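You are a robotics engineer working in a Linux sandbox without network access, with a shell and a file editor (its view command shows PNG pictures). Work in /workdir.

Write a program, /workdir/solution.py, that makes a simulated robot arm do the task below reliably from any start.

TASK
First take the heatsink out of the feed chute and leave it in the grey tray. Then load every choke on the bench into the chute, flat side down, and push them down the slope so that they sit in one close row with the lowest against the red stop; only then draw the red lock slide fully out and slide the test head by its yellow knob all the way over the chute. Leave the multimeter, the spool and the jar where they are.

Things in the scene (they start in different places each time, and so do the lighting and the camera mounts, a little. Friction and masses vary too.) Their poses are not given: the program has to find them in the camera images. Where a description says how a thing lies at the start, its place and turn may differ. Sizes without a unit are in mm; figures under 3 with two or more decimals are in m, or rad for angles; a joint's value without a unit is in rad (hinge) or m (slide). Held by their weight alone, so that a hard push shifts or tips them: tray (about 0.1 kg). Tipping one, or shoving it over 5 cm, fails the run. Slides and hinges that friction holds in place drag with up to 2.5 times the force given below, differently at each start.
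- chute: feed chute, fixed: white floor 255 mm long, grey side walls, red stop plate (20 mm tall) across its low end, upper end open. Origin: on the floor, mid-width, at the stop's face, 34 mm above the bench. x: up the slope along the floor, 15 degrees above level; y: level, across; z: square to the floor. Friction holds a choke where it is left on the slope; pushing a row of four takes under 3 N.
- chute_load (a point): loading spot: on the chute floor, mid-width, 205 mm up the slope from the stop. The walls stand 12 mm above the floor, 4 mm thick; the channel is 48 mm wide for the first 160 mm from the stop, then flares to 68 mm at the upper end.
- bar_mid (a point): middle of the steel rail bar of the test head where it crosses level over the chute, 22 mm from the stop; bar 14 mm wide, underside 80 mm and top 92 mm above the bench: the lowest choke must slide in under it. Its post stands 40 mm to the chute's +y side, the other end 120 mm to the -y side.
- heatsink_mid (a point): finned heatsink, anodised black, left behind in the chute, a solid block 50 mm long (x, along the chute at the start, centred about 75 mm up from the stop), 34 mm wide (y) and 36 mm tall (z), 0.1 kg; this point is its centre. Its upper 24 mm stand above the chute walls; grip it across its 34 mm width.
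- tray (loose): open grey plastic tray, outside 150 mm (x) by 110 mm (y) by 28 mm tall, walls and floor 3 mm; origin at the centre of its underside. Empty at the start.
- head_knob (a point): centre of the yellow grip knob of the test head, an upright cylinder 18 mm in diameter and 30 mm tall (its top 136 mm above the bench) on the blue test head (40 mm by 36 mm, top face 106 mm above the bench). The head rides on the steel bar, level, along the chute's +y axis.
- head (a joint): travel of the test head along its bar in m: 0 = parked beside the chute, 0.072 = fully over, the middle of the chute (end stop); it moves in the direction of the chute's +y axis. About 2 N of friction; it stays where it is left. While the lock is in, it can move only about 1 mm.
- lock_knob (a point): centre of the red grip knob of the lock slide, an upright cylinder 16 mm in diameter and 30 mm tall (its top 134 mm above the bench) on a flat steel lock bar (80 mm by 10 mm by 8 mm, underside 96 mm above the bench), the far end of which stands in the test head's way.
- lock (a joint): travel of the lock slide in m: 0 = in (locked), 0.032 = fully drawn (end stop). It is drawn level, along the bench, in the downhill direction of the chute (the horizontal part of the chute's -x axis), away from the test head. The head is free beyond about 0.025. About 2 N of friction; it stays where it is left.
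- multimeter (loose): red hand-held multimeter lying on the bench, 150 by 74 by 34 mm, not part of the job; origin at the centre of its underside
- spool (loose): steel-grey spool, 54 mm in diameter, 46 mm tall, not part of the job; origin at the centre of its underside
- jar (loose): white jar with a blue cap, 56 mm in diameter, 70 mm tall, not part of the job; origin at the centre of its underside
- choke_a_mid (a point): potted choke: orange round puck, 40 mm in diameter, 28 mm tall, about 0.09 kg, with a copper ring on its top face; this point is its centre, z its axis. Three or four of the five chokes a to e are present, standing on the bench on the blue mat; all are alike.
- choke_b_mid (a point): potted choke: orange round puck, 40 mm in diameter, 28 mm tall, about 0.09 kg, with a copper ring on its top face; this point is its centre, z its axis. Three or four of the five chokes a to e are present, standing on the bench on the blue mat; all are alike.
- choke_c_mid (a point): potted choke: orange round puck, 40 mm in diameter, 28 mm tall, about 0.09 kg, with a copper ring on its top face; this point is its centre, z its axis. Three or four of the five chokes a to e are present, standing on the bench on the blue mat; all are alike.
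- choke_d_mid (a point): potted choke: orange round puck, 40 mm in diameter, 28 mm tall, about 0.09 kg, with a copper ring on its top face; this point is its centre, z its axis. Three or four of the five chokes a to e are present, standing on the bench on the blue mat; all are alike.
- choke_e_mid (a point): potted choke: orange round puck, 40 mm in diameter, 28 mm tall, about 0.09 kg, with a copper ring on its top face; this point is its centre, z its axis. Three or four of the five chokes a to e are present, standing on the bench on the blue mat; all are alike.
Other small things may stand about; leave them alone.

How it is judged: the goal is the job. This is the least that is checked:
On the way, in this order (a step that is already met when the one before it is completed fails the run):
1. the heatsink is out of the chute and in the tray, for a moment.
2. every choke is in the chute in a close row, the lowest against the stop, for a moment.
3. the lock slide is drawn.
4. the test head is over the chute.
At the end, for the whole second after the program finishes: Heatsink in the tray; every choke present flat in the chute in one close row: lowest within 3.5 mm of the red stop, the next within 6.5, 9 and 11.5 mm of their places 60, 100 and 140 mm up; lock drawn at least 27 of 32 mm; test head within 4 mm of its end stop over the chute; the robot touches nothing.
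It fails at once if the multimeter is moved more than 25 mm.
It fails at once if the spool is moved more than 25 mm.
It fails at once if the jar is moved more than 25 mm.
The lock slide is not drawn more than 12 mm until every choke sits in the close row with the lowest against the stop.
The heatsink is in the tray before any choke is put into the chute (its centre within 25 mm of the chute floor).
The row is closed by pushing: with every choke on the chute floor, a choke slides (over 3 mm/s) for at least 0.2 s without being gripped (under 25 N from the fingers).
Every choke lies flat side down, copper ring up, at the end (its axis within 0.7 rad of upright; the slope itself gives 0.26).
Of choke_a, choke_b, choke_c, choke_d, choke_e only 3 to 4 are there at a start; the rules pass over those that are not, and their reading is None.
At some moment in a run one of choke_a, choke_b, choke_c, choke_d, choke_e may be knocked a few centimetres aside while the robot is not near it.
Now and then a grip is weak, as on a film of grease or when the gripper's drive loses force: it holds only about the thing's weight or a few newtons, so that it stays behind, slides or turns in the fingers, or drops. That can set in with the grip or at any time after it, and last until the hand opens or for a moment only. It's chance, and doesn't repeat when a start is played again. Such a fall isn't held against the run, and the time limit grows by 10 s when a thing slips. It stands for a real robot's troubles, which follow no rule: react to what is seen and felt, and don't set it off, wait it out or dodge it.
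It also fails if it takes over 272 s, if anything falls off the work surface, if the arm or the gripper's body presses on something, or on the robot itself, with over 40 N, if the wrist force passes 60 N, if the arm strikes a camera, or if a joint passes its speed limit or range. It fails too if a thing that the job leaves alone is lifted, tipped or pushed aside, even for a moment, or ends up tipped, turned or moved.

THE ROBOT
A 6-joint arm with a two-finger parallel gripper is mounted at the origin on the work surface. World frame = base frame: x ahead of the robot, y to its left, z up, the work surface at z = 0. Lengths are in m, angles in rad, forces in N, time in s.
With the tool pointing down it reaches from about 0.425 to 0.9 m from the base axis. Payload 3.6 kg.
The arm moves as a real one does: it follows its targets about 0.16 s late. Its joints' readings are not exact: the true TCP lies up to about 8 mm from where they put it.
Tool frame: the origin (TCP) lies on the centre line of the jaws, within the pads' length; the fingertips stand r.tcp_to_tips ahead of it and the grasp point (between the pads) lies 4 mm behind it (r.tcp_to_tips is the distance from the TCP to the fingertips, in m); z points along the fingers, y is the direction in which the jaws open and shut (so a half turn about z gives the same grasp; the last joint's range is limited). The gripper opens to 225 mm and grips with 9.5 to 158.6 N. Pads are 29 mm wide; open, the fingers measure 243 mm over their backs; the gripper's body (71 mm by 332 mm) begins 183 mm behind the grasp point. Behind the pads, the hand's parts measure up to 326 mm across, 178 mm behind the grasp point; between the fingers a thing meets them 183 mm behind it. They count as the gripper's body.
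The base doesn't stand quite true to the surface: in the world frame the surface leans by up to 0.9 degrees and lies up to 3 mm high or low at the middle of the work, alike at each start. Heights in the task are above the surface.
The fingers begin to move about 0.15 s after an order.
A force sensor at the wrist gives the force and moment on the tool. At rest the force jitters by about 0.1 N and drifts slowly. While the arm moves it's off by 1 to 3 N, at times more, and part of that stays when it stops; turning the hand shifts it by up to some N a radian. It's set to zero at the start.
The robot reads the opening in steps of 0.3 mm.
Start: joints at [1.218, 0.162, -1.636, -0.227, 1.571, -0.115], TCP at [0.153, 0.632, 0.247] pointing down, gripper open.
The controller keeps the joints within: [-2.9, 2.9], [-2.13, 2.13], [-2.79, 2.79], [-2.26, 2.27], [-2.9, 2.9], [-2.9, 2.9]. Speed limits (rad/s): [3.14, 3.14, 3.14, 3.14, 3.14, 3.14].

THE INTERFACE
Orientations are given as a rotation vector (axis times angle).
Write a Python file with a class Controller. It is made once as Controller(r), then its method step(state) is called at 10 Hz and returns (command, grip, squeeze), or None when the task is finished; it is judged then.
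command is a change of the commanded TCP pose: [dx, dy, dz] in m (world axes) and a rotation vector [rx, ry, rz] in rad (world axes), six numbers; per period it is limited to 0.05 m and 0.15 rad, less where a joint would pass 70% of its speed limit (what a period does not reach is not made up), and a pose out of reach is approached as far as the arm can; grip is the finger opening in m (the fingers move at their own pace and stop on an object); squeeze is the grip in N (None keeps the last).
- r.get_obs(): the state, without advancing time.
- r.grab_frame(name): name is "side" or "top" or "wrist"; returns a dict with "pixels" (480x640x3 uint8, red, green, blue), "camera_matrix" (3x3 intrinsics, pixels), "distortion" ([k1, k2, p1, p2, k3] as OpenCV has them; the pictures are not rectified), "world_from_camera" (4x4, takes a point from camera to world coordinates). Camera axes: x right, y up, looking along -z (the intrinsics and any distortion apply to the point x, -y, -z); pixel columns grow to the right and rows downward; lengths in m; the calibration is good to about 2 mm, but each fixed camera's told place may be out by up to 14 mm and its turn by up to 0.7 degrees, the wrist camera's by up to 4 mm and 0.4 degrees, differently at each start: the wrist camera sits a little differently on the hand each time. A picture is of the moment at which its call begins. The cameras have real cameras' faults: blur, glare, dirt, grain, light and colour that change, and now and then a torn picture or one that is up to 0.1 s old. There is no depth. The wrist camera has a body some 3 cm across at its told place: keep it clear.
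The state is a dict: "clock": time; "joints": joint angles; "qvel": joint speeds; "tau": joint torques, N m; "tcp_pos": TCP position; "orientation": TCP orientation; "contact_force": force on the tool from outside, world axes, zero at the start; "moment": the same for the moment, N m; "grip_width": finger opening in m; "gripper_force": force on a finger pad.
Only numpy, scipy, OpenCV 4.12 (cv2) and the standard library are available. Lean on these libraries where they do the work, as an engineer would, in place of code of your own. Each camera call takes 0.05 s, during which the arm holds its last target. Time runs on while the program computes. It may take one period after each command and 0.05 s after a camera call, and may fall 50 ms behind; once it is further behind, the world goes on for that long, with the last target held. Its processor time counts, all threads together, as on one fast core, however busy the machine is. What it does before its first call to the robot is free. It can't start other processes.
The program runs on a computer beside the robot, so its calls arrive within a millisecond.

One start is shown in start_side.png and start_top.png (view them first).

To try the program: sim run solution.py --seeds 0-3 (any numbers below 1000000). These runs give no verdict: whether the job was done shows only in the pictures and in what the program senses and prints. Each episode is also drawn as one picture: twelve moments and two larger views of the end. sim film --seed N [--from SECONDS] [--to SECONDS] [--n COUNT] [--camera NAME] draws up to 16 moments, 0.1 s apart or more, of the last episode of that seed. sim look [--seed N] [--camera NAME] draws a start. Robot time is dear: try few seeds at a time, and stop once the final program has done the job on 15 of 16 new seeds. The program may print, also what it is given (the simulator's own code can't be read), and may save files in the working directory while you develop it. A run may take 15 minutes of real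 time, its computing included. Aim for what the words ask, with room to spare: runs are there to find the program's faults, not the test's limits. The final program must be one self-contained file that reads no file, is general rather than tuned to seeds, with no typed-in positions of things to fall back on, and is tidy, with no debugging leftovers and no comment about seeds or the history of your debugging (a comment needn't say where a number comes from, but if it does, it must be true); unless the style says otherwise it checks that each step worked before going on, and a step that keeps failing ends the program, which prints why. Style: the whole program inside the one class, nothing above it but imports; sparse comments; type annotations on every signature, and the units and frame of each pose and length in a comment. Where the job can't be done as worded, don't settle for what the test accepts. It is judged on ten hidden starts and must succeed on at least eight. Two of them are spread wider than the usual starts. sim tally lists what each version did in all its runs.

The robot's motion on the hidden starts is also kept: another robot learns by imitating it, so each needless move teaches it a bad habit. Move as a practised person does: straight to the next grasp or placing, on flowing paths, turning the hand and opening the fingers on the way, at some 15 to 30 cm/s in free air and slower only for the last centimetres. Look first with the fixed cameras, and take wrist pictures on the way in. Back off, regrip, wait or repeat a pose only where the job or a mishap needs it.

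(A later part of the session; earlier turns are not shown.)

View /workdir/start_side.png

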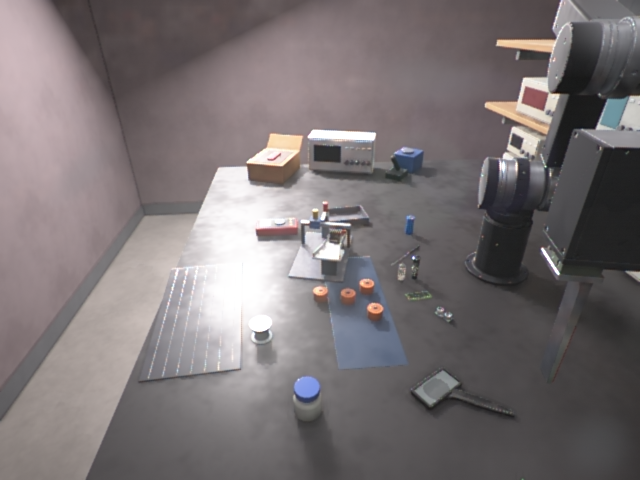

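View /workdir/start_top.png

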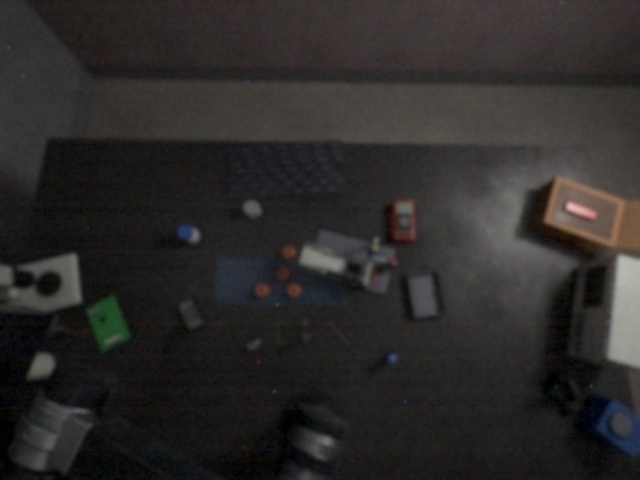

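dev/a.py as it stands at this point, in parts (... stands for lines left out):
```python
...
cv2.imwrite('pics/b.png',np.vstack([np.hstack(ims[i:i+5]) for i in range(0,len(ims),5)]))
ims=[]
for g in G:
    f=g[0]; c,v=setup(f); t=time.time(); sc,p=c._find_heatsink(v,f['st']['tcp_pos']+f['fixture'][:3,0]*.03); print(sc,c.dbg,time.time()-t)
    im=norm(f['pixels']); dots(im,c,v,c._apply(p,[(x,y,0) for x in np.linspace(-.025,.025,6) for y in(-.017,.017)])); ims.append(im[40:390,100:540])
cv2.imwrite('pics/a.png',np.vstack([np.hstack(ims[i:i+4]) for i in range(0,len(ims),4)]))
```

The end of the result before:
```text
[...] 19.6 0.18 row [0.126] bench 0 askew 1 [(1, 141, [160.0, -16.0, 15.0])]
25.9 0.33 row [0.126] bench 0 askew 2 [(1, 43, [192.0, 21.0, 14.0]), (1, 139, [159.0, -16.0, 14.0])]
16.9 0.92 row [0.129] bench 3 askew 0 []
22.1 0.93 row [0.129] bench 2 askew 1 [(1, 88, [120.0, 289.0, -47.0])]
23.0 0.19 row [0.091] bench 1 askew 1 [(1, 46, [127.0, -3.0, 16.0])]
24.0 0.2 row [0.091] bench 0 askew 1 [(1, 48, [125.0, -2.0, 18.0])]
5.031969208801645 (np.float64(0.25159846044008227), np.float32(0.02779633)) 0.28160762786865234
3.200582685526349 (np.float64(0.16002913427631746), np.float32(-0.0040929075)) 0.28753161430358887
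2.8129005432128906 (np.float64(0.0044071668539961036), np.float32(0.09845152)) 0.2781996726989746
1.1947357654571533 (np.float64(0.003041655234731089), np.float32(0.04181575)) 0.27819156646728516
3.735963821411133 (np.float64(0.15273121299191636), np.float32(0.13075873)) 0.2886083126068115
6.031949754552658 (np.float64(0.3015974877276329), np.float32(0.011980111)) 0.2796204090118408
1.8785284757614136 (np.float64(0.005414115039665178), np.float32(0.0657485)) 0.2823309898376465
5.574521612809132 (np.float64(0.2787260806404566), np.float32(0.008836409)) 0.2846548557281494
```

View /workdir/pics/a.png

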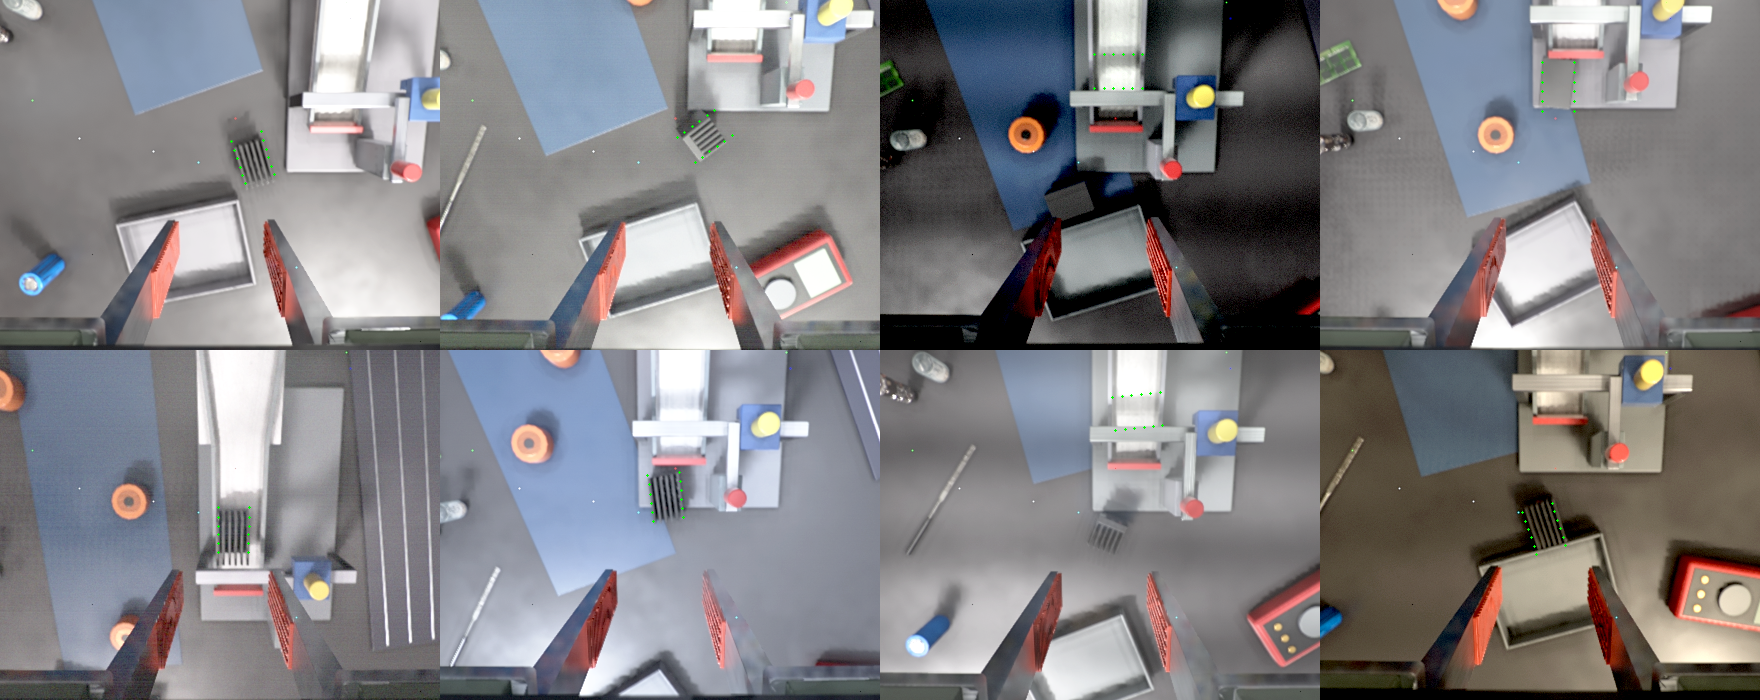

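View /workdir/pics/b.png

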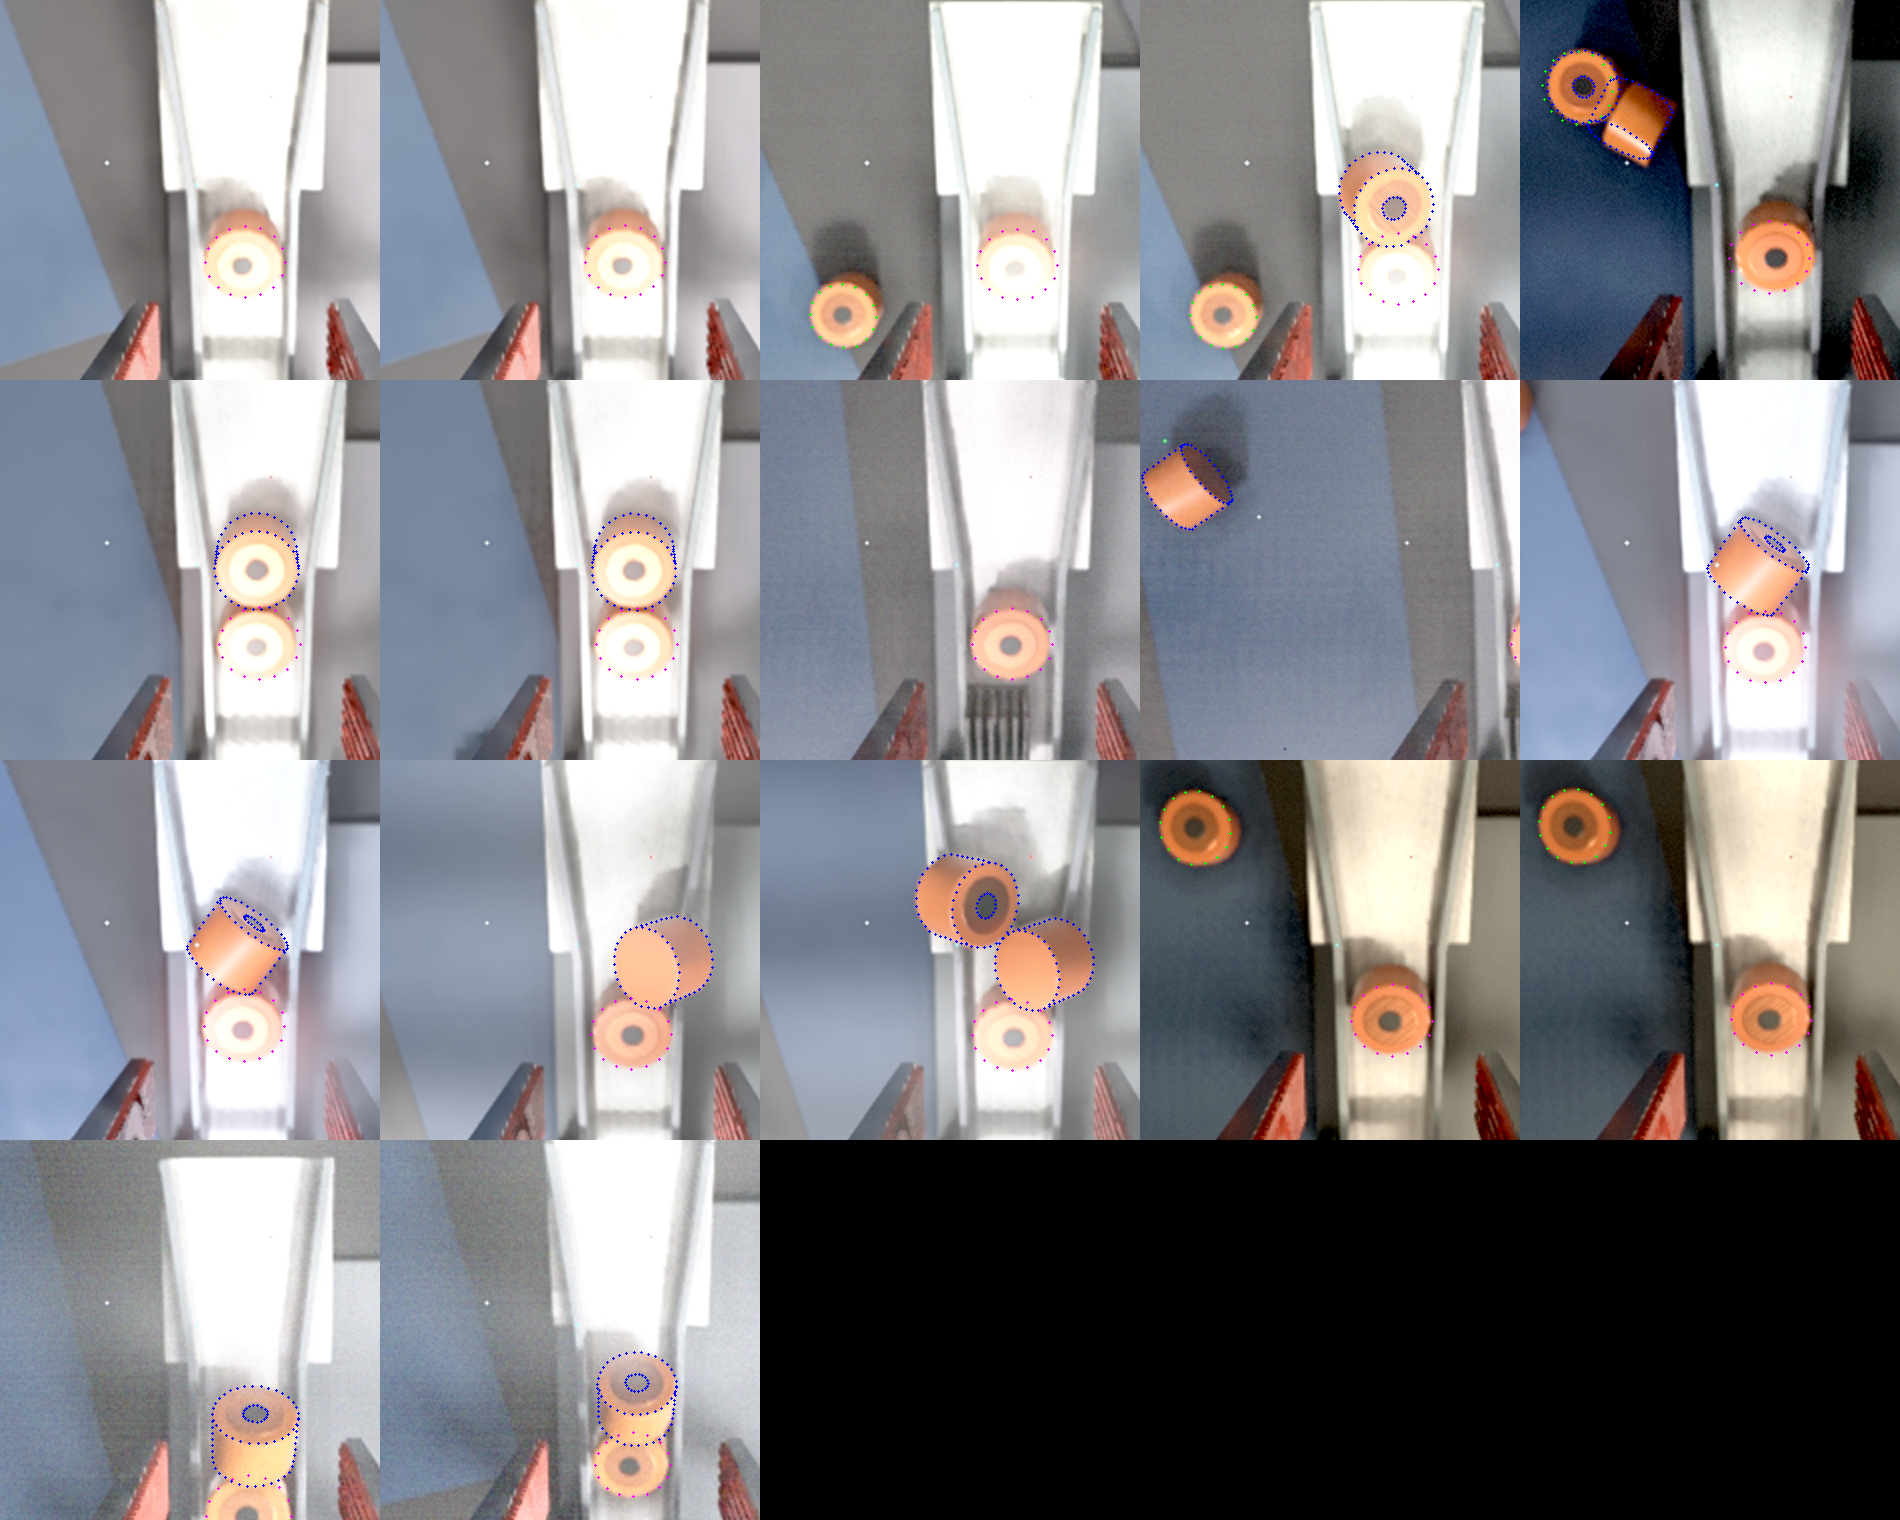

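```bash
cd /workdir; python3 - <<'E'
s=open('solution.py').read()
def rep(a,b):
    global s
    assert s.count(a)>=1,a
    s=s.replace(a,b)
def block(a,b,new):
    global s
    i=s.index(a); j=s.index(b,i); s=s[:i]+new+s[j:]
rep("""            parts.append(self._edges(self._circle(0.0058, self.CHOKE_H, 18)[::-1], self.AMBER, drop=0))
""","""            parts.append(self.hole_edges)
""")
rep("""        face = np.vstack([self._edges(self.rims[33:], self.AMBER, drop=0),
                          self._edges(self._circle(0.0058, self.CHOKE_H, 18)[::-1], (1, 0, 0), drop=0)])
""","""        face = np.vstack([self._edges(self.rims[33:], self.AMBER, drop=0), self.hole_edges])
""")
rep("""        self.camera_fix = np.eye(4) ""","""        self.hole_edges = self._edges(self._circle(0.0058, self.CHOKE_H, 18)[::-1], (1, 0.2, -0.4), drop=0)
        self.camera_fix = np.eye(4) """)
rep("            score = np.maximum(fins / 0.05, outline / 0.035)","            outline *= cv2.blur(flat, (34, 19)) < np.log(0.7)\n            score = np.maximum(fins / 0.05, outline / 0.035)")
rep("                self.dbg = (fins[row, column], outline[row, column])\n","")

block("    def _clear_heatsink(","    def _fill_chute(",'''    def _clear_heatsink(self) -> Generator:
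        in_channel = True
        for attempt in range(self.TRIES + 2):
            if in_channel:
                held = yield from self._pick_from_channel(attempt == 0)
            else:
                spot = yield from self._search_heatsink(self.goal[:3, 3])
                if (abs(self._apply(np.linalg.inv(self.tray), spot[:3, 3])[:2]) < (0.055, 0.035)).all():
                    break
                held = yield from self._pick_heatsink(spot)
            if held is not None and (yield from self._carry_to_tray(held)):
                break
            self._say("missed the heatsink" if held is None else "the heatsink slipped")
            self.grip = 0.06
            x, y, z = self._apply(np.linalg.inv(self.fixture @ self.slope), self.state["tcp_pos"])
            in_channel = (held is not None or attempt == 0) and x > 0.05 and abs(y) < 0.012 and z < 0.06
            if in_channel:
                yield from self._wait(8, lambda: self.state["grip_width"] > 0.035)
        else:
            raise RuntimeError("the heatsink could not be brought to the tray")
        self._say("heatsink in the tray")

    def _pick_from_channel(self, from_start: bool) -> Generator:
        """Grips the heatsink in the chute; returns its underside's pose in the tool frame, or None."""
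        aim = SimpleNamespace(x=0.075)      # chute x of its centre

        def grasp() -> np.ndarray:
            return self._in_chute(aim.x, 0.017 + self.tips)

        def track(left: float) -> np.ndarray | None:
            view = self._look("wrist")
            seen = left < 0.22 and self._see_fixture(view)
            self._see_chokes(view)
            if seen and left < 0.12:
                aim.x = self._heatsink_in_chute(view)
            return grasp() if np.isfinite(self.fixture_var) else None

        self.grip = 0.060
        if from_start:
            via = [self._apply(self.fixture, (0.30, 0.03, 0.21)), self._in_chute(aim.x, 0.125)[:3, 3]]
        else:
            via = [self._in_chute(aim.x, 0.07)[:3, 3]]
        if not (yield from self._move(grasp(), via, slow=0.015, limit=10, track=track, watch=0.45)):
            return None
        if not (yield from self._close(0.034, 16, self._see_fixture)):
            return None
        self.levelled = True
        return np.linalg.inv(self.goal) @ self.fixture @ self.slope @ self._pose((aim.x, 0, 0))

    def _search_heatsink(self, lost: np.ndarray) -> Generator:
        """Looks for the heatsink around the point where it was lost; returns its underside's pose."""
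        for x, y in ((0, 0), (-0.06, 0.07), (0.08, 0), (-0.06, -0.07), (-0.14, 0)):
            near = lost + self.fixture[:3, :3] @ (x, y, 0)
            view = yield from self._hover(near, 0.18)
            score, spot = self._find_heatsink(view, near)
            if score > 1:
                return spot
        raise RuntimeError("the dropped heatsink cannot be found")

    def _pick_heatsink(self, spot: np.ndarray) -> Generator:
        """Grips the heatsink wherever it fell; returns as _pick_from_channel."""
        options = []
        for quarter in range(4):
            opening = 0.076 if quarter % 2 else 0.058
            hand = spot @ self._pose((0, 0, 0.019 + self.tips), (0, 0, quarter * np.pi / 2)) @ self.down
            turn = abs(self._wrap(self._yaw(hand) - self._yaw(self.fixture) + 0.5))
            cost = self._crowding(self._apply(hand, self._fingers(opening)), spot[:3, 3])
            options.append((cost + 0.2 * turn + quarter % 2 + self._strain(hand), opening, hand))
        _, self.grip, hand = min(options, key=lambda option: option[0])
        if not (yield from self._move(hand, self._route(hand, 0.01), slow=0.04, creep=0.025, limit=6)):
            return None
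        if not (yield from self._close(None, 16)):
            return None
        return self._pose((0, 0, 0.019 + self.tips)) @ self.down

    def _carry_to_tray(self, held: np.ndarray) -> Generator:
        """held: the heatsink's underside in the tool frame."""
        width, turn = self.state["grip_width"], self._yaw(self.goal) - self._yaw(self.tray)

        def target() -> np.ndarray:
            return self.tray @ self._pose((0, 0, 0.003), (0, 0, turn)) @ np.linalg.inv(held)

        def track(left: float) -> np.ndarray:
            view = self._look("wrist")
            self._see_tray(view)
            self._see_chokes(view)
            return target()

        yield from self._move(target(), self._route(target(), 0.03), ease=0.012, settle=2, limit=6,
                              holding=width, track=track, watch=0.2)
        if not self._holds(width):
            return False
        arrived = np.linalg.norm(self.state["tcp_pos"] - target()[:3, 3]) < 0.012
        yield from self._open(width + 0.02)
        return arrived

''')
rep("""                held = yield from self._pick_askew()
                worked = held is not None and (yield from self._place_choke(held))
""","""                yield from self._stand_up()
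                worked = False
""")
rep("worked = yield from self._push_row(room)","worked = yield from self._push_row(room - 0.008)")
block("    def _pick_askew(","    def _place_choke(",'''    def _stand_up(self) -> Generator:
        """Carries an askew choke to a clear place on the bench and sets it down with the hand
        leaning, so that it falls ring up; one that is upside down needs this twice."""
        self.grip = 0.062
        self._see_everything((yield from self._hover(self._centre(self.askew[0]), 0.17)))
        if not self.askew:
            return
        choke = min(self.askew, key=lambda pose: np.linalg.norm(self._centre(pose) - self.goal[:3, 3]))
        self.askew = [pose for pose in self.askew if pose is not choke]
        self._say(f"a choke lies tipped by {np.degrees(np.arccos(choke[2, 2])):.0f} degrees")
        grasp, release = self._plan_stand_up(choke)
        if not (yield from self._move(grasp, self._route(grasp, 0.012), slow=0.035, creep=0.025, limit=6)):
            return
        if not (yield from self._close(None, 16)):
            return
        yield from self._move(release, self._route(release, 0.035, np.array((0, 0, 1.0))), speed=0.2,
                              slow=0.02, creep=0.03, settle=3, limit=5, holding=self.state["grip_width"])
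        yield from self._open(0.07)
        yield from self._wait(3)
        yield from self._withdraw(0.06)

''')
block("    def _take_stock(","    def _push_row(",'''    def _take_stock(self) -> Generator:
        """After a mishap, looks from ever wider viewpoints until every choke is accounted for."""
        def complete() -> bool:
            return len(self.chokes) + len(self.row) + len(self.askew) >= self.total

        self.grip = 0.066
        lost = self.goal[:3, 3]
        if self.goal[2, 2] < -0.93:
            height = 0.13 if self._over_chute(lost) else 0.08
            back = max(height - lost[2], 0.04 * (np.linalg.norm(self.state["tcp_pos"] - lost) < 0.01))
            yield from self._move(self.goal @ self._pose((0, 0, -back)), slow=0, settle=3)
            yield from self._wait(8, lambda: self.state["grip_width"] > 0.055)
            self._see_everything(self._look("wrist"))
        else:
            lost = self._apply(self.goal, (0, 0, 0.06))
        places = [(0.11, 0, 0), (0.36, 0.1, 0), (-0.12, 0.08, 0)]
        for place in (lost, *self._apply(self.fixture, places)):
            if complete():
                return
            self._see_everything((yield from self._hover(place, 0.2)))
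        if not complete():
            yield from self._hover(self.home[:3, 3], self.home[2, 3])
            known = self.chokes + [self._centre(pose) for pose in self.askew]
            self.chokes += [spot for spot in self._bench_discs(self._look("top"), 0.17)
                            if all(np.linalg.norm(spot - other) > 0.05 for other in known)]
        if not complete() and len(self.row) == 3:
            self._say("a fourth choke is nowhere to be seen")
            self.total = 3

    def _hover(self, point: np.ndarray, height: float) -> Generator:
        """Moves the hand above point, clear of everything, and returns a still wrist picture."""
        target = self._on_bench(point, 0) @ self._pose((0, 0, height)) @ self.down
        target[:2, 3] *= max(1, 0.45 / np.hypot(*target[:2, 3]))
        yield from self._move(target, self._route(target, 0.01)[:1], slow=0, settle=4)
        return self._look("wrist")

''')
rep("        self.sent = self.goal = self._hand(self.state)\n","        self.home = self.sent = self.goal = self._hand(self.state)\n")
rep("        self.sent = self.goal = np.eye(4)   # TCP pose last commanded, and wanted now\n","        self.home = self.sent = self.goal = np.eye(4)  # TCP pose: first, last commanded, wanted\n")
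rep("        self.fixture_edges =","        self.down = self._pose((0, 0, 0), (np.pi, 0, 0))  # tool pointing down in a z-up frame\n        self.fixture_edges =")
rep("reach = self.CHOKE_R + self.PAD\n        closed = 2 * self.CHOKE_R * len(self.row) + self.PAD","reach = self.CHOKE_R + 0.013\n        closed = 2 * self.CHOKE_R * (len(self.row) - 0.5) + reach")
rep("max(self.row) + reach + 0.01,","max(self.row) + reach + 0.012,")
rep("closed - 0.007 if top","closed - 0.006 if top")
rep("-0.006 < x - closed < 0.0035","-0.0035 < x - closed < 0.004")
block("    def _choose_grasp(","    def _route(",'''    def _choose_grasp(self, spot: np.ndarray) -> tuple[float, float, float]:
        """Returns cost, turn and lean of the least awkward grasp that has room."""
        fingers, rim = self._fingers(0.062), spot + self._circle(self.CHOKE_R, 0.02, 8)
        options = product(np.radians(np.arange(-105, 91, 15)), (0, 0.2, 0.35, 0.5, -0.25))
        best = (np.inf, 0.0, 0.0)
        for cost, turn, lean in sorted((0.5 * abs(t) + 3 * abs(n), t, n) for t, n in options):
            if cost >= best[0]:
                break
            hand = self._choke_grasp(spot, turn, lean)
            way_out = rim - np.arange(0.024, 0.13, 0.012)[:, None, None] * hand[:3, 2]
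            cost += self._strain(hand) + self._crowding(np.vstack([self._apply(hand, fingers), *way_out]), spot)
            best = min(best, (cost, turn, lean))
        return best

    def _plan_stand_up(self, choke: np.ndarray) -> tuple[np.ndarray, np.ndarray]:
        """TCP poses at which to grip an askew choke and to let it go."""
        centre = self._centre(choke)
        floor, wall = (self.fixture @ self.slope, 0.017) if self._over_chute(centre) else (self.fixture, 0.011)
        x, y, z = self._apply(np.linalg.inv(floor), centre)
        place, away = self._clear_place(centre)
        options = []
        for turn, lean in product(np.radians(np.arange(0, 360, 10)), (0, 0.45, -0.45)):
            tips = (x, y, max(z - 0.006, wall + self.PAD * abs(np.sin(lean))))
            grasp = (floor @ self._pose(tips, (0, 0, turn)) @ self._pose((0, 0, 0), (0, lean, 0))
                     @ self._pose((0, 0, self.tips)) @ self.down)
            held = np.linalg.inv(grasp) @ choke
            along, across, back = held[:3, 2] * (1, 1, -1)
            if 0.35 < abs(across) < 0.96:
                continue
            tilt = np.arctan2(along, back)
            undo = np.clip(-tilt, -0.95, 0.95) * (abs(across) < 0.5)
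            yaw = self._yaw(grasp) + self._wrap(away + np.pi * (undo < 0) - self._yaw(grasp)) * (abs(undo) > 0.3)
            release = self._pose(place, (0, 0, yaw)) @ self._pose((0, 0, 0), (0, undo, 0)) @ self.down
            points = np.vstack([self._apply(held, self.rims), self._fingers(0.04)]) @ release[:3, :3].T
            release[2, 3] += 0.002 - points[:, 2].min()
            left = 3 if abs(across) > 0.5 else 3 * max(0, abs(tilt + undo) - 0.6) + 6 * abs(across)
            twist = abs(self._wrap(self._yaw(grasp) - np.arctan2(y + floor[1, 3], x + floor[0, 3]))
                        + yaw - self._yaw(grasp))
            cost = (left + abs(lean) + 0.1 * abs(self._wrap(turn)) + 20 * (twist > 2.4) + self._strain(grasp)
                    + self._crowding(self._apply(grasp, self._fingers(0.062)), centre))
            options.append((cost, grasp, release))
        return min(options, key=lambda option: option[0])[1:]

    def _clear_place(self, near: np.ndarray) -> tuple[np.ndarray, float]:
        """A clear place on the bench close to near, and the heading, square to the arm's reach
        and away from the fixture, in which the hand can lean there."""
        middle = self._apply(self.fixture, (0.1, 0, 0))
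        body = [(-0.036, y, -z) for y in np.linspace(-0.17, 0.17, 7) for z in (0.18, 0.25)]
        options = []
        for bearing, reach in product(np.arange(-0.8, 0.81, 0.05), (0.5, 0.55, 0.6)):
            place = self._on_bench(reach * np.array((np.cos(bearing), np.sin(bearing), 0)), 0)[:3, 3]
            away = bearing + np.pi / 2 * np.sign(bearing - np.arctan2(middle[1], middle[0]))
            hand = self._pose(place + (0, 0, 0.02), (0, 0, away)) @ self._pose((0, 0, 0), (0, 0.95, 0)) @ self.down
            points = np.vstack([self._apply(hand, [*self._fingers(0.07), *body]), place,
                                place + self._circle(0.055, 0.004, 10)])
            options.append((self._crowding(points, near + 1) + 3 * np.linalg.norm(place - near), place, away))
        return min(options, key=lambda option: option[0])[1:]

    def _fingers(self, opening: float) -> np.ndarray:
        """Points on the lower part of the open fingers, in the tool frame."""
        return np.array([(x, side * (opening / 2 + y), self.tips - z) for x in (-self.PAD, 0, self.PAD)
                         for side in (-1, 1) for y in (0, 0.01) for z in np.arange(0, 0.13, 0.012)])

    def _strain(self, hand: np.ndarray) -> float:
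        """Cost of a TCP pose that pulls the wrist in too close or twists it near its limit."""
        wrist = self._apply(hand, (0, 0, -0.4))
        twist = self._wrap(np.arctan2(wrist[1], wrist[0]) - 0.14 - self._yaw(hand))
        pulled_in = np.hypot(*wrist[:2]) < min(0.4, np.hypot(*hand[:2, 3]) - 0.02)
        return 50.0 * (abs(twist) > 2.7 or pulled_in)

    def _crowding(self, points: np.ndarray, but: np.ndarray) -> float:
        """Cost of the points coming close to things on the bench, other than the one at but."""
        chute = self.fixture @ self.slope
        boxes = [(chute, (-0.007, -0.028, -0.03), (0.16, 0.028, 0.012)),
                 (chute, (-0.007, -0.028, 0), (0, 0.028, 0.02)),
                 (chute, (0.158, -0.041, -0.006), (0.255, 0.041, 0.012)),
                 (self.fixture, (-0.061, -0.12, -0.01), (0.219, 0.046, 0.005)),
                 (self.fixture, (0.013, -0.12, 0), (0.029, 0.046, 0.092)),
                 (self.fixture, (-0.062, -0.092, 0), (0.042, -0.036, 0.136)),
                 (self.tray, (-0.077, -0.057, 0), (0.077, 0.057, 0.028))]
        room = []
        for frame, low, high in boxes:
            local = self._apply(np.linalg.inv(frame), points)
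            room.append(np.maximum(low - local, local - high).max(1).min())
        chokes = [*map(self._pose, self.chokes), *self.askew, *(chute @ self._pose((x, 0, 0)) for x in self.row)]
        for choke in chokes:
            if np.linalg.norm((self._centre(choke) - but)[:2]) > 0.02:
                x, y, z = self._apply(np.linalg.inv(choke), points).T
                room.append(np.maximum(np.hypot(x, y) - self.CHOKE_R,
                                       abs(z - self.CHOKE_H / 2) - self.CHOKE_H / 2).min())
        if len(self.clutter):
            gap = self.clutter_tree.query(points[:, :2])[0]
            room.append(np.maximum(0.5 * gap - 0.002, points[:, 2] - 0.07).min())
        return sum((max(0, 0.008 - gap) / 0.004) ** 2 for gap in room)

''')
rep("self.clutter_tree.query","cKDTree(self.clutter).query")
block("    def _close(","    def _holds(",'''    def _close(self, width: float | None, squeeze: float,
               look: Callable[[SimpleNamespace], Any] | None = None) -> Generator:
        """Grips a thing of this width (None: a choke or the heatsink, any way round), handing
        look a still wrist picture meanwhile."""
        self.grip, self.squeeze = 0.0, squeeze
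        yield from self._wait(2)
        self.no_force = self.state["contact_force"].clip(-3, 3)
        if look:
            look(self._look("wrist"))
        yield from self._wait(10, lambda: self.state["gripper_force"] > 0.7 * squeeze
                              or self.state["grip_width"] < (width or 0.028) - 0.006)
        if width:
            return self._holds(width)
        yield from self._wait(3)
        return 0.024 < self.state["grip_width"] < 0.056

''')
rep("""    def _shifted(""","""    @staticmethod
    def _wrap(angle: float) -> float:
        return (angle + np.pi) % (2 * np.pi) - np.pi

    def _shifted(""")
rep("""                best = (score[row, column], frame @ self._pose((span[column], span[row], 0)))
        return best
""","""                best = (score[row, column], frame @ self._pose((span[column], span[row], 0)))
        score, top = best
        turn = self._yaw(top) - self._yaw(self.fixture)
        rest = self._resting_frame(view, self._project(view, top[:3, 3]), 0.03)
        if not self._over_chute(rest[:3, 3]):
            return score, self._on_bench(top[:3, 3], turn)
        return score, rest @ self._pose((0, 0, -0.03), (0, 0, turn))
""")
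rep('''pixel: tuple) -> np.ndarray:
        """Frame square to the chute's floor, or else to the bench, at the centre of a choke
        that is seen at pixel."""''','''pixel: Any, height: float) -> np.ndarray:
        """Frame square to the chute's floor, or else to the bench, at the point seen at pixel
        that lies height above it."""''')
rep("for floor, height in ((self.fixture @ self.slope, 0.02), (self.fixture, 0.019)):","for floor in (self.fixture @ self.slope, self.fixture):")
rep("self._resting_frame(view, (column, row))","self._resting_frame(view, (column, row), 0.02)")
rep("np.arctan2(y + floor[1, 3], x + floor[0, 3])","np.arctan2(centre[1], centre[0])")
open('solution.py','w').write(s)
s=open('dev/wrap.txt').read()
s=s.replace("""    def _see_row(s,v):
        Base._see_row(s,v); print('   row',np.round(s.row,3),'askew',s.askew,'bench',len(s.chokes))
""","""    def _see_everything(s,v):
        Base._see_everything(s,v); s.frames[-1]['tag']=[p.copy() for p in s.askew]; print('   %.1f row'%s.state['clock'],np.round(s.row,3),'askew',[(int(np.degrees(np.arccos(p[2,2]))),(s._apply(np.linalg.inv(s.fixture),s._centre(p))*1e3).round().tolist()) for p in s.askew],'bench',len(s.chokes))
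    def _find_heatsink(s,v,n):
        r=Base._find_heatsink(s,v,n); s.frames[-1]['tag']=[]; print('   %.1f sink'%s.state['clock'],round(r[0],1),(s._apply(np.linalg.inv(s.fixture),r[1][:3,3])*1e3).round()); return r
""")
open('dev/wrap.txt','w').write(s)
E
sed -i 's/print(sc,c.dbg,/print(sc,/' dev/a.py; sed -i 's/dots(im,c,v,c._apply(p,\[(x,y,0)/dots(im,c,v,c._apply(p,[(x,y,.036)/' dev/a.py; python3 dev/a.py
cat > dev/drop.txt <<'E'

B2=Controller
class Controller(B2):
    rng=np.random.default_rng(); plan=None; n=0
    def drop(s,gen,cond):
        s.cond=cond; r=yield from gen; s.cond=None; return r
    cond=None; force=0
    def step(s,st):
        o=B2.step(s,st)
        if s.cond and s.cond(s._apply(np.linalg.inv(s.fixture),st['tcp_pos'])): s.cond=None; s.force=4; print('forced drop %.1f'%st['clock'])
        if s.force and o is not None: s.force-=1; return o[0],.066,o[2]
        return o
    def _carry_to_tray(s,held):
        if s.plan is not None: return (yield from B2._carry_to_tray(s,held))
        s.plan=s.rng.integers(1,4); x=s.rng.uniform(-.06,.07)
        return (yield from s.drop(B2._carry_to_tray(s,held),lambda p:p[0]<x and p[2]>.09))
    def _place_choke(s,held):
        s.n+=1; d=s.rng.uniform(.05,.16)
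        return (yield from s.drop(B2._place_choke(s,held),(lambda p:np.hypot(p[0]-.17,p[1])<d and p[2]>.05) if s.n==s.plan else None))
E
rm -f data/r_2238* data/r_2236*; cat solution.py dev/wrap.txt dev/drop.txt > dev/drop.py; sim run dev/drop.py --seeds 18-23 | grep -v -E "peaks|printed|drawn"
```

```text
19.3 0.05 row [0.132] bench 0 askew 0 []
26.2 0.04 row [0.132] bench 1 askew 0 []
18.1 0.04 row [0.132] bench 2 askew 0 []
23.6 0.18 row [0.13] bench 1 askew 1 [(1, 22, [164.0, 6.0, 17.0])]
17.5 0.34 row [0.132] bench 1 askew 1 [(1, 116, [175.0, 80.0, -62.0]), (1, 13, [192.0, 108.0, -74.0])]
17.4 0.19 row [0.13] bench 2 askew 1 [(1, 166, [168.0, 1.0, 12.0])]
22.9 0.19 row [0.13] bench 1 askew 1 [(1, 166, [168.0, 1.0, 12.0])]
16.2 0.07 row [0.13] bench 2 askew 0 []
22.0 0.22 row [0.13] bench 1 askew 1 [(1, 88, [184.0, 211.0, -67.0])]
17.0 0.19 row [0.129] bench 1 askew 1 [(1, 79, [168.0, 3.0, 18.0])]
22.2 0.33 row [0.129] bench 0 askew 2 [(1, 176, [76.0, 346.0, -38.0]), (1, 79, [168.0, 3.0, 17.0])]
19.6 0.18 row [0.126] bench 0 askew 1 [(1, 141, [160.0, -16.0, 15.0])]
25.9 0.32 row [0.126] bench 0 askew 2 [(1, 44, [192.0, 21.0, 15.0]), (1, 139, [159.0, -16.0, 14.0])]
16.9 0.94 row [0.129] bench 3 askew 0 []
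22.1 0.92 row [0.129] bench 2 askew 1 [(1, 88, [120.0, 289.0, -46.0])]
23.0 0.18 row [0.091] bench 1 askew 1 [(1, 46, [127.0, -3.0, 16.0])]
24.0 0.19 row [0.091] bench 0 askew 1 [(1, 48, [125.0, -2.0, 18.0])]
5.031969208801645 0.27951645851135254
3.200582685526349 0.29550719261169434
1.9324724674224854 0.28778791427612305
1.1947357654571533 0.2854583263397217
3.735963821411133 0.2780425548553467
6.031949754552658 0.2757246494293213
1.1512372949300138 0.279205322265625
5.574521612809132 0.2898104190826416
seed 18: ran (28.32 s, 2.54 s of it while the program computed)
      0.0 s  found the chute, the tray and 3 chokes
    forced drop 5.5
      5.8 s  the heatsink slipped at [ -6. -11. 180.] g [0, 0, 16, 16, 16, 16, 16, 16, 16, 16, 16, 0]
       6.5 sink 3.0 [-188.  -44.    3.]
     10.6 s  missed the heatsink
       12.0 sink 3.9 [-225.  -56.    3.]
     14.8 s  missed the heatsink
    log 224211434 14.8083 [-19.28122004  14.22357909  38.97046569]
       14.9 sink 2.5 [-228.  -59.    3.]
    log 224211434 14.9083 [-25.70591819  18.13353797  46.58358151]
     17.4 s  missed the heatsink
       17.6 sink 2.0 [-229.  -59.    3.]
    log 224211434 17.55 [-18.40514463  13.66315152  33.48284891]
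     20.1 s  missed the heatsink
       20.2 sink 1.9 [-182.  -70.    3.]
    log 224211434 20.2 [-20.59635166  15.08353303  37.34663731]
     24.0 s  missed the heatsink
       25.4 sink 3.8 [-225.  -56.    3.]
     28.2 s  missed the heatsink
    Giving up at 28.2 s: the heatsink could not be brought to the tray
    log 224211434 28.2417 [-25.30133706  18.8697155   48.60386832]
    log 224211434
seed 19: ran (29.7 s, 0.55 s of it while the program computed)
      0.0 s  found the chute, the tray and 3 chokes
    forced drop 6.1
      6.4 s  the heatsink slipped at [  4.  33. 143.] g [0, 0, 0, 16, 16, 16, 16, 16, 16, 16, 16, 0]
       7.4 sink 2.6 [-70.  59.   1.]
     13.2 s  heatsink in the tray
     18.1 s  choke 1 of 3 in the chute
     23.1 s  choke 2 of 3 in the chute
    forced drop 27.8
     28.1 s  a choke slipped at [204.  57. 170.] g [14, 14, 14, 14, 14, 14, 14, 14, 14, 14, 14, 0]
    Traceback (most recent call last):
      File "/workdir/dev/drop.py", line 1247, in step
        try: o=Base.step(s,st)
               ~~~~~~~~~^^^^^^
      File "/workdir/dev/drop.py", line 67, in step
        next(self.job)
        ~~~~^^^^^^^^^^
      File "/workdir/dev/drop.py", line 84, in _job
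        yield from self._fill_chute()
      File "/workdir/dev/drop.py", line 212, in _fill_chute
        yield from self._take_stock()
      File "/workdir/dev/drop.py", line 310, in _take_stock
        self._see_everything(self._look("wrist"))
        ~~~~~~~~~~~~~~~~~~~~^^^^^^^^^^^^^^^^^^^^^
      File "/workdir/dev/drop.py", line 1240, in _see_everything
        Base._see_everything(s,v); s.frames[-1]['tag']=[p.copy() for p in s.askew]; print('   %.1f row'%s.state['clock'],np.round(s.row,3),'askew',[(int(np.degrees(np.arccos(p[2,2]))),(s._apply(np.linalg.inv(s.fixture),s._centre(p))*1e3).round().tolist()) for p in s.askew],'bench',len(s.chokes))
        ~~~~~~~~~~~~~~~~~~~~^^^^^
      File "/workdir/dev/drop.py", line 867, in _see_everything
        pose = self._any_choke(view, frame)
      File "/workdir/dev/drop.py", line 922, in _any_choke
        fits = sorted((refine(frame, (9, 5, 3)) for frame in starts), key=lambda fit: -fit[0])
      File "/workdir/dev/drop.py", line 922, in <genexpr>
        fits = sorted((refine(frame, (9, 5, 3)) for frame in starts), key=lambda fit: -fit[0])
                       ~~~~~~^^^^^^^^^^^^^^^^^^
      File "/workdir/dev/drop.py", line 914, in refine
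        q, quality = self._fit(view, self._tipped_choke_edges, place,
                     ~~~~~~~~~^^^^^^^^^^^^^^^^^^^^^^^^^^^^^^^^^^^^^^^
      File "/workdir/dev/drop.py", line 1244, in _fit
        r=Base._fit(s,v,e,*a,**k); s.fits.append((s.state['clock'],len(e),*r)); return r
                                                                   ~~~^^^
    TypeError: object of type 'method' has no len()
    
    log 224211424
seed 20: ran (13.23 s, 0.58 s of it while the program computed)
      0.0 s  found the chute, the tray and 4 chokes
    forced drop 6.0
      6.4 s  the heatsink slipped at [-119.   53.  140.] g [16, 16, 16, 16, 16, 16, 16, 16, 16, 16, 16, 0]
       7.4 sink 2.9 [-189.   57.    2.]
      7.4 s  heatsink in the tray
    forced drop 11.3
     11.6 s  a choke slipped at [ 86.  44. 146.] g [14, 14, 14, 14, 14, 14, 14, 14, 14, 14, 14, 0]
    Traceback (most recent call last):
      File "/workdir/dev/drop.py", line 1247, in step
        try: o=Base.step(s,st)
               ~~~~~~~~~^^^^^^
      File "/workdir/dev/drop.py", line 67, in step
        next(self.job)
        ~~~~^^^^^^^^^^
      File "/workdir/dev/drop.py", line 84, in _job
        yield from self._fill_chute()
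      File "/workdir/dev/drop.py", line 212, in _fill_chute
        yield from self._take_stock()
      File "/workdir/dev/drop.py", line 310, in _take_stock
        self._see_everything(self._look("wrist"))
        ~~~~~~~~~~~~~~~~~~~~^^^^^^^^^^^^^^^^^^^^^
      File "/workdir/dev/drop.py", line 1240, in _see_everything
        Base._see_everything(s,v); s.frames[-1]['tag']=[p.copy() for p in s.askew]; print('   %.1f row'%s.state['clock'],np.round(s.row,3),'askew',[(int(np.degrees(np.arccos(p[2,2]))),(s._apply(np.linalg.inv(s.fixture),s._centre(p))*1e3).round().tolist()) for p in s.askew],'bench',len(s.chokes))
        ~~~~~~~~~~~~~~~~~~~~^^^^^
      File "/workdir/dev/drop.py", line 867, in _see_everything
        pose = self._any_choke(view, frame)
      File "/workdir/dev/drop.py", line 922, in _any_choke
        fits = sorted((refine(frame, (9, 5, 3)) for frame in starts), key=lambda fit: -fit[0])
      File "/workdir/dev/drop.py", line 922, in <genexpr>
        fits = sorted((refine(frame, (9, 5, 3)) for frame in starts), key=lambda fit: -fit[0])
                       ~~~~~~^^^^^^^^^^^^^^^^^^
      File "/workdir/dev/drop.py", line 914, in refine
        q, quality = self._fit(view, self._tipped_choke_edges, place,
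                     ~~~~~~~~~^^^^^^^^^^^^^^^^^^^^^^^^^^^^^^^^^^^^^^^
      File "/workdir/dev/drop.py", line 1244, in _fit
        r=Base._fit(s,v,e,*a,**k); s.fits.append((s.state['clock'],len(e),*r)); return r
                                                                   ~~~^^^
    TypeError: object of type 'method' has no len()
    
    log 224211402
seed 21: ran (18.39 s, 0.54 s of it while the program computed)
      0.0 s  found the chute, the tray and 4 chokes
    forced drop 6.1
      6.4 s  the heatsink slipped at [-134.  -75.  186.] g [16, 16, 16, 16, 16, 16, 16, 16, 16, 16, 16, 0]
       6.9 sink 3.6 [-89. -39.   2.]
     13.7 s  heatsink in the tray
     16.4 s  a choke slipped at [-161.  -98.   51.] g [0, 0, 0, 0, 0, 0, 0, 14, 10, 5, 5, 0]
    Traceback (most recent call last):
      File "/workdir/dev/drop.py", line 1247, in step
        try: o=Base.step(s,st)
               ~~~~~~~~~^^^^^^
      File "/workdir/dev/drop.py", line 67, in step
        next(self.job)
        ~~~~^^^^^^^^^^
      File "/workdir/dev/drop.py", line 84, in _job
        yield from self._fill_chute()
      File "/workdir/dev/drop.py", line 212, in _fill_chute
        yield from self._take_stock()
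      File "/workdir/dev/drop.py", line 310, in _take_stock
        self._see_everything(self._look("wrist"))
        ~~~~~~~~~~~~~~~~~~~~^^^^^^^^^^^^^^^^^^^^^
      File "/workdir/dev/drop.py", line 1240, in _see_everything
        Base._see_everything(s,v); s.frames[-1]['tag']=[p.copy() for p in s.askew]; print('   %.1f row'%s.state['clock'],np.round(s.row,3),'askew',[(int(np.degrees(np.arccos(p[2,2]))),(s._apply(np.linalg.inv(s.fixture),s._centre(p))*1e3).round().tolist()) for p in s.askew],'bench',len(s.chokes))
        ~~~~~~~~~~~~~~~~~~~~^^^^^
      File "/workdir/dev/drop.py", line 867, in _see_everything
        pose = self._any_choke(view, frame)
      File "/workdir/dev/drop.py", line 922, in _any_choke
        fits = sorted((refine(frame, (9, 5, 3)) for frame in starts), key=lambda fit: -fit[0])
      File "/workdir/dev/drop.py", line 922, in <genexpr>
        fits = sorted((refine(frame, (9, 5, 3)) for frame in starts), key=lambda fit: -fit[0])
                       ~~~~~~^^^^^^^^^^^^^^^^^^
      File "/workdir/dev/drop.py", line 914, in refine
        q, quality = self._fit(view, self._tipped_choke_edges, place,
                     ~~~~~~~~~^^^^^^^^^^^^^^^^^^^^^^^^^^^^^^^^^^^^^^^
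      File "/workdir/dev/drop.py", line 1244, in _fit
        r=Base._fit(s,v,e,*a,**k); s.fits.append((s.state['clock'],len(e),*r)); return r
                                                                   ~~~^^^
    TypeError: object of type 'method' has no len()
    
    log 224211374
seed 22: ran (43.27 s, 2.47 s of it while the program computed)
      0.0 s  found the chute, the tray and 3 chokes
    forced drop 5.7
      6.0 s  the heatsink slipped at [ -9.  13. 138.] g [0, 0, 1, 16, 16, 16, 16, 16, 16, 16, 16, 0]
       7.0 sink 2.4 [51.  5. 48.]
    log 224233163 11.3167 [ 11.15414219 -30.78365442 -22.21290397]
    log 224233163 11.4167 [  9.11876083 -29.68412561 -18.45376954]
    log 224233163 11.5167 [  8.98332712 -29.51545512 -18.15557412]
    log 224233163 11.6167 [  9.06420776 -29.6047886  -18.28434973]
    log 224233163 11.7167 [  9.04795674 -29.69047922 -18.43742502]
    log 224233163 11.8167 [ 13.00784892 -30.76305237 -16.93789443]
    log 224233163 11.9167 [ 12.54922068 -28.42108042 -26.53820051]
    log 224233163 12.0167 [  2.1712202  -26.68301093 -25.58119673]
     12.2 s  the heatsink slipped at [40.  7. 75.] g [0, 0, 4, 16, 16, 16, 16, 16, 16, 16, 16, 1]
       14.8 sink 1.9 [  16. -127.    1.]
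     19.7 s  missed the heatsink
       21.1 sink 3.9 [ 133. -236.    1.]
     25.6 s  missed the heatsink
       27.0 sink 3.5 [ 306. -318.    0.]
     31.2 s  missed the heatsink
       32.6 sink 4.2 [ 413. -153.   -2.]
     36.9 s  missed the heatsink
       38.2 sink 2.2 [ 417. -136.   -2.]
     42.0 s  missed the heatsink
    Giving up at 42.0 s: the heatsink could not be brought to the tray
    log 224233163
seed 23: ran (19.48 s, 0.53 s of it while the program computed)
      0.0 s  found the chute, the tray and 3 chokes
    forced drop 6.1
      6.4 s  the heatsink slipped at [-93. -24. 187.] g [16, 16, 16, 16, 16, 16, 16, 16, 16, 16, 16, 0]
       6.9 sink 5.1 [-82. -13.   1.]
     13.4 s  heatsink in the tray
    forced drop 17.1
     17.4 s  a choke slipped at [108.   3. 124.] g [14, 14, 14, 14, 14, 14, 14, 14, 14, 14, 14, 0]
    Traceback (most recent call last):
      File "/workdir/dev/drop.py", line 1247, in step
        try: o=Base.step(s,st)
               ~~~~~~~~~^^^^^^
      File "/workdir/dev/drop.py", line 67, in step
        next(self.job)
        ~~~~^^^^^^^^^^
      File "/workdir/dev/drop.py", line 84, in _job
        yield from self._fill_chute()
      File "/workdir/dev/drop.py", line 212, in _fill_chute
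        yield from self._take_stock()
      File "/workdir/dev/drop.py", line 310, in _take_stock
        self._see_everything(self._look("wrist"))
        ~~~~~~~~~~~~~~~~~~~~^^^^^^^^^^^^^^^^^^^^^
      File "/workdir/dev/drop.py", line 1240, in _see_everything
        Base._see_everything(s,v); s.frames[-1]['tag']=[p.copy() for p in s.askew]; print('   %.1f row'%s.state['clock'],np.round(s.row,3),'askew',[(int(np.degrees(np.arccos(p[2,2]))),(s._apply(np.linalg.inv(s.fixture),s._centre(p))*1e3).round().tolist()) for p in s.askew],'bench',len(s.chokes))
        ~~~~~~~~~~~~~~~~~~~~^^^^^
      File "/workdir/dev/drop.py", line 867, in _see_everything
        pose = self._any_choke(view, frame)
      File "/workdir/dev/drop.py", line 922, in _any_choke
        fits = sorted((refine(frame, (9, 5, 3)) for frame in starts), key=lambda fit: -fit[0])
      File "/workdir/dev/drop.py", line 922, in <genexpr>
        fits = sorted((refine(frame, (9, 5, 3)) for frame in starts), key=lambda fit: -fit[0])
                       ~~~~~~^^^^^^^^^^^^^^^^^^
      File "/workdir/dev/drop.py", line 914, in refine
        q, quality = self._fit(view, self._tipped_choke_edges, place,
                     ~~~~~~~~~^^^^^^^^^^^^^^^^^^^^^^^^^^^^^^^^^^^^^^^
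      File "/workdir/dev/drop.py", line 1244, in _fit
        r=Base._fit(s,v,e,*a,**k); s.fits.append((s.state['clock'],len(e),*r)); return r
                                                                   ~~~^^^
    TypeError: object of type 'method' has no len()
    
    log 224243224
6 run
```

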